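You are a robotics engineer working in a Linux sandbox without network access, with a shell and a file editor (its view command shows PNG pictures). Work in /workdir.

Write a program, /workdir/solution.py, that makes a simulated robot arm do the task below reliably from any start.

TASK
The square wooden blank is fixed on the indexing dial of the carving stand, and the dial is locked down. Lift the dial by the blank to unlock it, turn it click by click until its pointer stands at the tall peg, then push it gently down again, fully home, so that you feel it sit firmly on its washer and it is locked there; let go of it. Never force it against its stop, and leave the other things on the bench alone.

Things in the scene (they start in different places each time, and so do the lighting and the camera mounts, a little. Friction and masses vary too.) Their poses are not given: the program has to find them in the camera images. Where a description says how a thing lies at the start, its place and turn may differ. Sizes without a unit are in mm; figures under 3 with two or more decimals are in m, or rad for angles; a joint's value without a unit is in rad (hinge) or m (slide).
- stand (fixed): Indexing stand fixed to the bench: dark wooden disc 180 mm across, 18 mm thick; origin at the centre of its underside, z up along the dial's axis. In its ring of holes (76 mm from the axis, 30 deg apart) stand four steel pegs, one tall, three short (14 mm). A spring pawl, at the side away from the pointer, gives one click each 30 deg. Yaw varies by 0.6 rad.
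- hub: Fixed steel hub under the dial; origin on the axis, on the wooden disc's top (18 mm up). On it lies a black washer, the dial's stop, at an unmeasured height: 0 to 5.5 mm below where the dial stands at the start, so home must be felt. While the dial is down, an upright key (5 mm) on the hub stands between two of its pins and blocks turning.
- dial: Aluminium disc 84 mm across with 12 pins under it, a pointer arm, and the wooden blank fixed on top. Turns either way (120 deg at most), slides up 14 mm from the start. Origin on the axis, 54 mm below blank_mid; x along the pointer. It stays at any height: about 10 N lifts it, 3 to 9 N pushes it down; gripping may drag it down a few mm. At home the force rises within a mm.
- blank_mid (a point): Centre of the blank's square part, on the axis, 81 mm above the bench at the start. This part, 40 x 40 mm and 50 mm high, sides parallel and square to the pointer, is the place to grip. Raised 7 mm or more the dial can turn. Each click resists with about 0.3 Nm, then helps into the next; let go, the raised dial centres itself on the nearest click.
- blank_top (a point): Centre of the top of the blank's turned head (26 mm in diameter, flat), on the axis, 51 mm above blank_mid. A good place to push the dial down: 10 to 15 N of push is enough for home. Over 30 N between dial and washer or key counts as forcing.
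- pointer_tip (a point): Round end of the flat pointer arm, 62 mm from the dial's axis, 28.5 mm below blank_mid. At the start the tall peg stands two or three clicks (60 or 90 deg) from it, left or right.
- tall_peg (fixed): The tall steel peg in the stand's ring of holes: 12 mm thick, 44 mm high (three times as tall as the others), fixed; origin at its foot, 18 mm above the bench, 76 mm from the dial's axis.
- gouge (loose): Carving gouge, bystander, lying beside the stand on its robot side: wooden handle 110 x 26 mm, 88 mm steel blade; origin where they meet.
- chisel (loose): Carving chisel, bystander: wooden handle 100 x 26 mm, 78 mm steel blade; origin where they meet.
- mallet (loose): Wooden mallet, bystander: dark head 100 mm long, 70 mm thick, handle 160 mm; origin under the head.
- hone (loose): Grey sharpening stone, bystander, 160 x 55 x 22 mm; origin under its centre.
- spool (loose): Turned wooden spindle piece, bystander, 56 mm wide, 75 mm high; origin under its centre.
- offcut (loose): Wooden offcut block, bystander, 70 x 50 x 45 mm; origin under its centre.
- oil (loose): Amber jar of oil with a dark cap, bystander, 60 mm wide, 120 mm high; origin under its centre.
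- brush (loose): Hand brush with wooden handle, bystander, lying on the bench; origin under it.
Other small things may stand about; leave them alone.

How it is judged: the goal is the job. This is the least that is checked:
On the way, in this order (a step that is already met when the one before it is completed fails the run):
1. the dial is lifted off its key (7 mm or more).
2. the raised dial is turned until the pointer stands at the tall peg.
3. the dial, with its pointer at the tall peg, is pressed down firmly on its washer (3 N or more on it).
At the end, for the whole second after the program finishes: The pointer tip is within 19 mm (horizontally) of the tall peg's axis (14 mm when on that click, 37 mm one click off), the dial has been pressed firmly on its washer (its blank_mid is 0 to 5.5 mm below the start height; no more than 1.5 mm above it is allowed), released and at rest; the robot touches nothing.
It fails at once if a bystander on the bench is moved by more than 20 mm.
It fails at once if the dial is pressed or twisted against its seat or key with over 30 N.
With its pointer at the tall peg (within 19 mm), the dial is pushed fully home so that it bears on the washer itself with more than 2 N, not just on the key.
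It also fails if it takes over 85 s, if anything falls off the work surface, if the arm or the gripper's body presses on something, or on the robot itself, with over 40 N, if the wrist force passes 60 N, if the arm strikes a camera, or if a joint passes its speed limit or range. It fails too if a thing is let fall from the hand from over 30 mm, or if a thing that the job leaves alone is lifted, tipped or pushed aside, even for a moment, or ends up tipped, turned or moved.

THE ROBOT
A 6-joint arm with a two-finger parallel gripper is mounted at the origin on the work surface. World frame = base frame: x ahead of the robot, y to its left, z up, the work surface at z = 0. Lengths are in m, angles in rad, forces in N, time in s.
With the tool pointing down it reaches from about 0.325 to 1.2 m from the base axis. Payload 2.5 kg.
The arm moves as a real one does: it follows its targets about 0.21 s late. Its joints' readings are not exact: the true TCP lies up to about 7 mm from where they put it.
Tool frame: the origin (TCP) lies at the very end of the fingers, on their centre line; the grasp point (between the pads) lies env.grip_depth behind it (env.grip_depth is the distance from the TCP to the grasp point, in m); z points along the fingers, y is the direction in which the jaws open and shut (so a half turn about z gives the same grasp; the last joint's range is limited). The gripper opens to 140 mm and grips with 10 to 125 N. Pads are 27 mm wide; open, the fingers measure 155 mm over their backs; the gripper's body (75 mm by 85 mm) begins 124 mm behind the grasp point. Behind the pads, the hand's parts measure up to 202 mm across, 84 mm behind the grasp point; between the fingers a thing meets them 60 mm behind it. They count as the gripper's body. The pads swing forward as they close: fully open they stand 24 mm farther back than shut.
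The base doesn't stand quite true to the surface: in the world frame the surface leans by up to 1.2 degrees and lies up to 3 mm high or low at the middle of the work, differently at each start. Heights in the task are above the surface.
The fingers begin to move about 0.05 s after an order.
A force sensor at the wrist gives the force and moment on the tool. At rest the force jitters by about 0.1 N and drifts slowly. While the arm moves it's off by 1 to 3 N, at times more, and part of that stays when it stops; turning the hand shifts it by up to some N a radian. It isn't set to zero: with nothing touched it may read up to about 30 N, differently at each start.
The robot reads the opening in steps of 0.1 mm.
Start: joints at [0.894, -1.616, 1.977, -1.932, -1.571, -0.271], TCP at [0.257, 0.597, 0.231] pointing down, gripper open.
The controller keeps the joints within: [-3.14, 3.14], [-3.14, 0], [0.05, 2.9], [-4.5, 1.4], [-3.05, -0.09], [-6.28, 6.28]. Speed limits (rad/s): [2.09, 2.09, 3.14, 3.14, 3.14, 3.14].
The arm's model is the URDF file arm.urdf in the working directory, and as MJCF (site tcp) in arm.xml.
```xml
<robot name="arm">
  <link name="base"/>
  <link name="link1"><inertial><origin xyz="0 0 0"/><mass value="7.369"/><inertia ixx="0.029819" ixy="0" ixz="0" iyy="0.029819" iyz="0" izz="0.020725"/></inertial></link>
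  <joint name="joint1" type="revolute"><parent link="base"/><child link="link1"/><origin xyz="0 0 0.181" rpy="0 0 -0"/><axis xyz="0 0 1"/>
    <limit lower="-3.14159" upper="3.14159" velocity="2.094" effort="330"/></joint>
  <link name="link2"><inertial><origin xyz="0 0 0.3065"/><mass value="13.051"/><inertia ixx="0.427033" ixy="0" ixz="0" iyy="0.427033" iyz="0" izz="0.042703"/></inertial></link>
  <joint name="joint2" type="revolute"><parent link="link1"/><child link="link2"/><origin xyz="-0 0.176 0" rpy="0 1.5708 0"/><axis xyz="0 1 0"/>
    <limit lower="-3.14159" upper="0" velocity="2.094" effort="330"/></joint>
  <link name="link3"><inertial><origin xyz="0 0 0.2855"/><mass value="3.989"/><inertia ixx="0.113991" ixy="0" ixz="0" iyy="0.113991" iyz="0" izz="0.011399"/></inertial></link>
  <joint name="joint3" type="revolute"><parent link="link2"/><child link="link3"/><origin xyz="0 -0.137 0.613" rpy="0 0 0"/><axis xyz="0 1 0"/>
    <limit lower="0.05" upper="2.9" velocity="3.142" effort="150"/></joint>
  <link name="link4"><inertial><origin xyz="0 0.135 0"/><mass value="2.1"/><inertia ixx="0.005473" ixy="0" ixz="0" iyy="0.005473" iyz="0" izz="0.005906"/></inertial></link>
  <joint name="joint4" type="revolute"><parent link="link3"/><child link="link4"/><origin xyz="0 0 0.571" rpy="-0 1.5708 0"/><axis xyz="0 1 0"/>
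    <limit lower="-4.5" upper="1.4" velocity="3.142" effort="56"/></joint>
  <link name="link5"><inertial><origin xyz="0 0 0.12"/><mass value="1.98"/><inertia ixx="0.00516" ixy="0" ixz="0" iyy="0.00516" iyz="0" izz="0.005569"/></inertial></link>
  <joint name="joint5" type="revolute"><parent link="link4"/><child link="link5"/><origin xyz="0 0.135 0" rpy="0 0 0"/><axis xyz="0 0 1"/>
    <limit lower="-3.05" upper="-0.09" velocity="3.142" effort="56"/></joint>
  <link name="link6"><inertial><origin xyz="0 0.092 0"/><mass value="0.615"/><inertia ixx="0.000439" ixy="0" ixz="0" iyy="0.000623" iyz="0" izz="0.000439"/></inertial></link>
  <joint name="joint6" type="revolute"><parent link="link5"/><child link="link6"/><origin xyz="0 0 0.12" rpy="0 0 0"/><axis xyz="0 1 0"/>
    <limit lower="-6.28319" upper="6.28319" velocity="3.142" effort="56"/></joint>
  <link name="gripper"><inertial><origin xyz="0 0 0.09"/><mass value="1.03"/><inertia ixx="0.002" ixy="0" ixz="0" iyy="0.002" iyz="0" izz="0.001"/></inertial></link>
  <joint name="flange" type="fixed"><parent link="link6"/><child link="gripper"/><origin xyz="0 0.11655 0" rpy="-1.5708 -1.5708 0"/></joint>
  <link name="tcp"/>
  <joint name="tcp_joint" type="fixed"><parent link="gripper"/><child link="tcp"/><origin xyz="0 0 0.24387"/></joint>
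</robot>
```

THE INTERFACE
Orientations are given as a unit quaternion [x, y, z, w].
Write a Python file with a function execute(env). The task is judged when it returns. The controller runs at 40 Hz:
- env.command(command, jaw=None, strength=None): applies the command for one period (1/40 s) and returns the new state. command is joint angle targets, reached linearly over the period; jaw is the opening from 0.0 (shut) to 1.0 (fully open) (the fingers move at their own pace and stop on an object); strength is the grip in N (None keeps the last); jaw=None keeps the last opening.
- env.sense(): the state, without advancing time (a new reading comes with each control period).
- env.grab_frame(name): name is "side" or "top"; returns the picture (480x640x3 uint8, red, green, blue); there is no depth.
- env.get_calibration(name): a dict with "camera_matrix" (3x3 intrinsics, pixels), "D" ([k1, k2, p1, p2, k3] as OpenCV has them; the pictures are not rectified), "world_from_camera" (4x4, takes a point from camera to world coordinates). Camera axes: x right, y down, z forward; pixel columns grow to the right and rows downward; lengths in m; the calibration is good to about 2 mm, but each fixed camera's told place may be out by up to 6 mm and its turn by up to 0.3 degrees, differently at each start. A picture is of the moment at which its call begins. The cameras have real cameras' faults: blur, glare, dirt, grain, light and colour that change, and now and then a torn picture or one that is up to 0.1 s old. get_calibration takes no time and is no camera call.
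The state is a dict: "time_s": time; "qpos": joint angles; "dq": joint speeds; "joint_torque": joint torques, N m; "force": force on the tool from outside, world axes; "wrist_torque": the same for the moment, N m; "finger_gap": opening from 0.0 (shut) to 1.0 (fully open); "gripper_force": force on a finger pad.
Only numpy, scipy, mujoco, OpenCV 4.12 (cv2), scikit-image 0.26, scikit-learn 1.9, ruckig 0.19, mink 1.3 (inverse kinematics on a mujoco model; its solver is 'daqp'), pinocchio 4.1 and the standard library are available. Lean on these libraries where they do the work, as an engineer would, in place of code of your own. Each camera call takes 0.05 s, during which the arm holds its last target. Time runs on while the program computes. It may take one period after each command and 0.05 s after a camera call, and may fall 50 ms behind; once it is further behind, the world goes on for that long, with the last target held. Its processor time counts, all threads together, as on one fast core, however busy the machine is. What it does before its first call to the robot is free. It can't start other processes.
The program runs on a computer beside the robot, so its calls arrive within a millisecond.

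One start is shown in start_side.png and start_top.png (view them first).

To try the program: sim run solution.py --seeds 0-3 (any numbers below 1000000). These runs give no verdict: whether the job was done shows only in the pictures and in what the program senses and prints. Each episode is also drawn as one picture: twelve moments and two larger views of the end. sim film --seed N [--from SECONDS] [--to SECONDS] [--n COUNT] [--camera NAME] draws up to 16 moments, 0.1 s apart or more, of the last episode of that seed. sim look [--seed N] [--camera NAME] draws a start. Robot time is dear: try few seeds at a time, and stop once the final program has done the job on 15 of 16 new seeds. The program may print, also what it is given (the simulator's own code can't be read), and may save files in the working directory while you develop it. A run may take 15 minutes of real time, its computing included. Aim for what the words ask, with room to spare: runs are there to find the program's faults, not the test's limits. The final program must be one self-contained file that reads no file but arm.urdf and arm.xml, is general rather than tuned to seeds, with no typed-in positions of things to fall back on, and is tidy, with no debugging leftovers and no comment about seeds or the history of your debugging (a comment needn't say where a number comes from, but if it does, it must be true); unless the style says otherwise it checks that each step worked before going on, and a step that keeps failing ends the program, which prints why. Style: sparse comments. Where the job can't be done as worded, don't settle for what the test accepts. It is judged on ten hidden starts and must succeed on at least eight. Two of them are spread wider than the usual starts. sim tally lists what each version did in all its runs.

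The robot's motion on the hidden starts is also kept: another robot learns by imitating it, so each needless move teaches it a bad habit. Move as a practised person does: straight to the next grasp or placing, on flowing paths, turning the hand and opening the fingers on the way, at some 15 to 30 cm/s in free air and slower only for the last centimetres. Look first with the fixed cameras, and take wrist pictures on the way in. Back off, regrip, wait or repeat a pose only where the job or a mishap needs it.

View /workdir/start_side.png

View /workdir/start_top.png

```bash
cd /workdir; ls -la; cat arm.xml; sim --help; nproc
```

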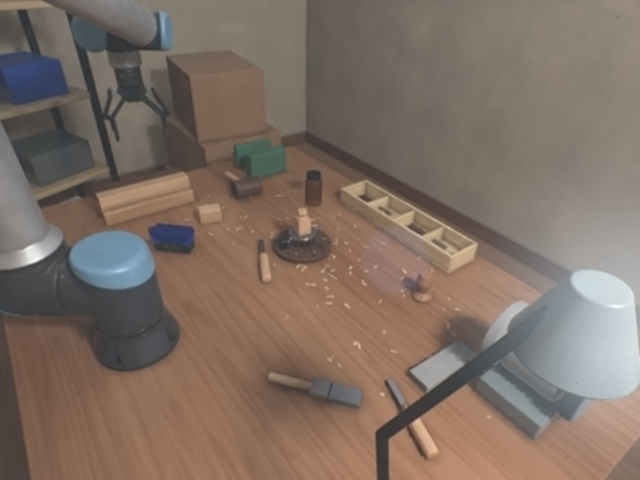

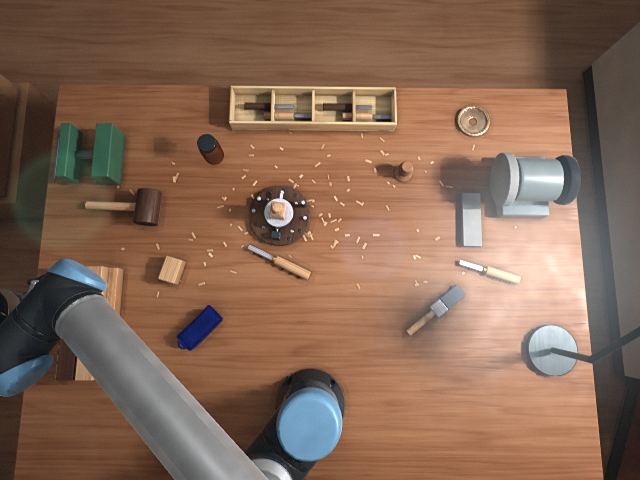

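```text
total 756
drwxr-xr-x  3 agent agent   4096 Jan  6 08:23 .
drwxr-xr-x 23 root  root    4096 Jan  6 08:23 ..
-rw-r--r--  1 agent agent   2862 Jan  1  1970 arm.urdf
-rw-r--r--  1 agent agent   1916 Jan  1  1970 arm.xml
drwxr-xr-x  2 agent agent   4096 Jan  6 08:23 pics
-rw-r--r--  1 agent agent 311393 Jan  1  1970 start_side.png
-rw-r--r--  1 agent agent 434616 Jan  1  1970 start_top.png
<mujoco model="arm">
  <compiler angle="radian" eulerseq="XYZ"/>
  <worldbody>
    <body name="link1" pos="0 0 0.181" euler="0 0 -0">
      <joint name="joint1" axis="0 0 1" range="-3.14159 3.14159" armature="7.39"/>
      <inertial pos="0 0 0" mass="7.369" fullinertia="0.029819 0.029819 0.020725 0 0 0"/>
      <body name="link2" pos="-0 0.176 0" euler="0 1.5708 0">
        <joint name="joint2" axis="0 1 0" range="-3.14159 0" armature="7.4"/>
        <inertial pos="0 0 0.3065" mass="13.051" fullinertia="0.427033 0.427033 0.042703 0 0 0"/>
        <body name="link3" pos="0 -0.137 0.613" euler="0 0 0">
          <joint name="joint3" axis="0 1 0" range="0.05 2.9" armature="2.78"/>
          <inertial pos="0 0 0.2855" mass="3.989" fullinertia="0.113991 0.113991 0.011399 0 0 0"/>
          <body name="link4" pos="0 0 0.571" euler="-0 1.5708 0">
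            <joint name="joint4" axis="0 1 0" range="-4.5 1.4" armature="0.849"/>
            <inertial pos="0 0.135 0" mass="2.1" fullinertia="0.005473 0.005473 0.005906 0 0 0"/>
            <body name="link5" pos="0 0.135 0" euler="0 0 0">
              <joint name="joint5" axis="0 0 1" range="-3.05 -0.09" armature="0.84"/>
              <inertial pos="0 0 0.12" mass="1.98" fullinertia="0.00516 0.00516 0.005569 0 0 0"/>
              <body name="link6" pos="0 0 0.12" euler="0 0 0">
                <joint name="joint6" axis="0 1 0" range="-6.28319 6.28319" armature="0.833"/>
                <inertial pos="0 0.092 0" mass="0.615" fullinertia="0.000439 0.000623 0.000439 0 0 0"/>
                <body name="gripper" pos="0 0.11655 0" euler="-1.5708 -1.5708 0">
                  <inertial pos="0 0 0.090" mass="1.03" diaginertia="0.002 0.002 0.001"/>
                  <site name="tcp" pos="0 0 0.24387"/>
                </body>
              </body>
            </body>
          </body>
        </body>
      </body>
    </body>
  </worldbody>
</mujoco>usage: sim [-h] {run,look,film,tally} ...

positional arguments:
  {run,look,film,tally}

options:
  -h, --help            show this help message and exit
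4
```

```bash
cd /workdir; sim run --help; sim look --help; sim film --help; mkdir -p data; cat > cap.py <<'E'
import numpy as np, pickle, time, os
def execute(env):
    d={'cal':{n:env.get_calibration(n) for n in('top','side')},'top':[],'side':[]}
    for i in range(4):
        for n in('top','side'): d[n].append(env.grab_frame(n))
    print(env.sense(), env.grip_depth, d['cal'])
    k=len(os.listdir('data'))
    pickle.dump(d,open('data/%d_%d.pkl'%(time.time()*1000,os.getpid()),'wb'))
E
sim run cap.py --seeds 0; ls data pics
```

```bash
cd /workdir; python -c "
import cv2,numpy as np
a=cv2.imread('start_top.png')[170:260,235:325];b=cv2.imread('start_side.png')[190:280,257:347]
cv2.imwrite('z.png',cv2.resize(np.hstack([a,b]),None,fx=8,fy=8,interpolation=cv2.INTER_CUBIC))"
```

View /workdir/z.png

```text
usage: sim run [-h] [--seeds SEEDS] [--film] program

positional arguments:
  program

options:
  -h, --help     show this help message and exit
  --seeds SEEDS
  --film
usage: sim look [-h] [--seed SEED] [--camera CAMERA]

options:
  -h, --help       show this help message and exit
  --seed SEED
  --camera CAMERA
usage: sim film [-h] [--seed SEED] [--from START] [--to STOP] [--n N]
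                [--camera CAMERA]

options:
  -h, --help       show this help message and exit
  --seed SEED
  --from START
  --to STOP
  --n N
  --camera CAMERA
seed 0: ran (1.7 s)
  peaks (forces smoothed over 0.04 s; joint_speed as a share of its limit): {'wrist_N': 0.03, 'joint_speed': 0.0}
  printed:
    {'time_s': 0.4, 'qpos': array([ 0.89399638, -1.61629833,  1.97739665, -1.93189741, -1.57080717,
           -0.27099613]), 'dq': array([-0.00257561,  0.00088139,  0.00015107,  0.00030091,  0.00212136,
           -0.00049912]), 'joint_torque': array([-1.10078225e-02, -4.10505844e+01, -4.45083514e+01, -4.19507398e+00,
           -6.42154884e-03, -9.35853019e-03]), 'force': array([  6.80349376,  13.35620362, -22.16503216]), 'wrist_torque': array([ 0.32284957, -0.40582125, -0.14231486]), 'gripper_force': 0.0, 'finger_gap': 0.9996428571428569} 0.0188 {'top': {'camera_matrix': array([[489.59,   0.  , 316.41],
           [  0.  , 489.59, 217.19],
           [  0.  ,   0.  ,   1.  ]]), 'D': array([0., 0., 0., 0., 0.]), 'world_from_camera': array([[-0.00729142, -0.98127115,  0.19249357,  0.23976066],
           [-0.99992367,  0.00907476,  0.00838438, -0.04062199],
           [-0.00997419, -0.19241774, -0.98126242,  1.42877329],
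           [ 0.        ,  0.        ,  0.        ,  1.        ]])}, 'side': {'camera_matrix': array([[438.34666667,   0.        , 319.5       ],
           [  0.        , 438.34666667, 239.5       ],
           [  0.        ,   0.        ,   1.        ]]), 'D': array([-0.05,  0.06,  0.  ,  0.  ,  0.  ]), 'world_from_camera': array([[ 8.01716784e-01, -3.19188671e-01,  5.05340273e-01,
            -1.01205016e-01],
           [-5.97704073e-01, -4.28418632e-01,  6.77648372e-01,
            -8.37040657e-01],
           [ 1.99505101e-04, -8.45326013e-01, -5.34250777e-01,
             7.39310207e-01],
           [ 0.00000000e+00,  0.00000000e+00,  0.00000000e+00,
             1.00000000e+00]])}}
1 run
data:
1799223875540_961.pkl

pics:
```

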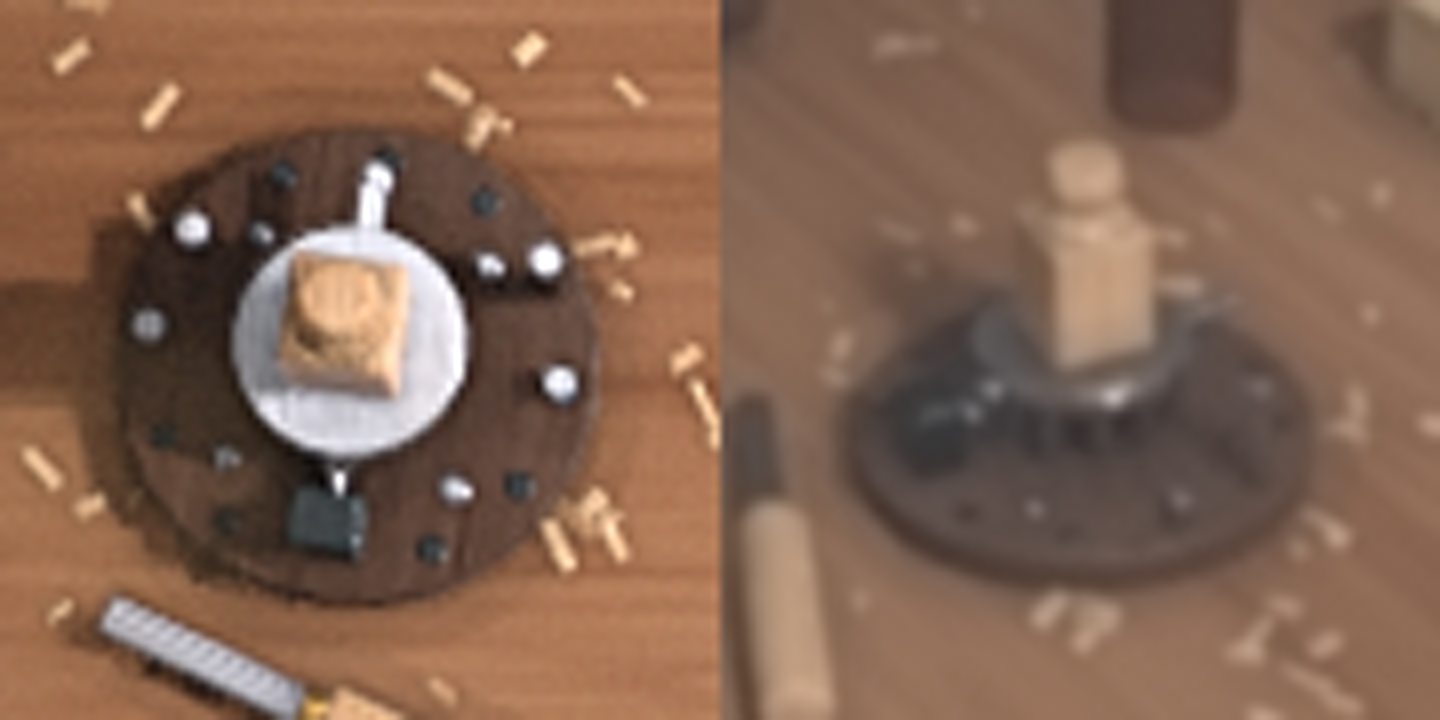

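```bash
cd /workdir; sed -i '/print(env/d' cap.py; sim run cap.py --seeds 1-23 | tail -3; ls data | wc -l; cat > mont.py <<'E'
import pickle,glob,cv2,numpy as np
fs=sorted(glob.glob('data/*.pkl'))
for n in('top','side'):
    ims=[cv2.resize(pickle.load(open(f,'rb'))[n][0][...,::-1],(400,300),interpolation=cv2.INTER_AREA) for f in fs[:16]]
    cv2.imwrite(n+'_all.png',np.vstack([np.hstack(ims[i:i+4]) for i in range(0,16,4)]))
E
python mont.py
```

View /workdir/top_all.png

View /workdir/side_all.png

```text
seed 23: ran (1.7 s)
  peaks (forces smoothed over 0.04 s; joint_speed as a share of its limit): {'wrist_N': 0.02, 'joint_speed': 0.0}
23 run
24
```

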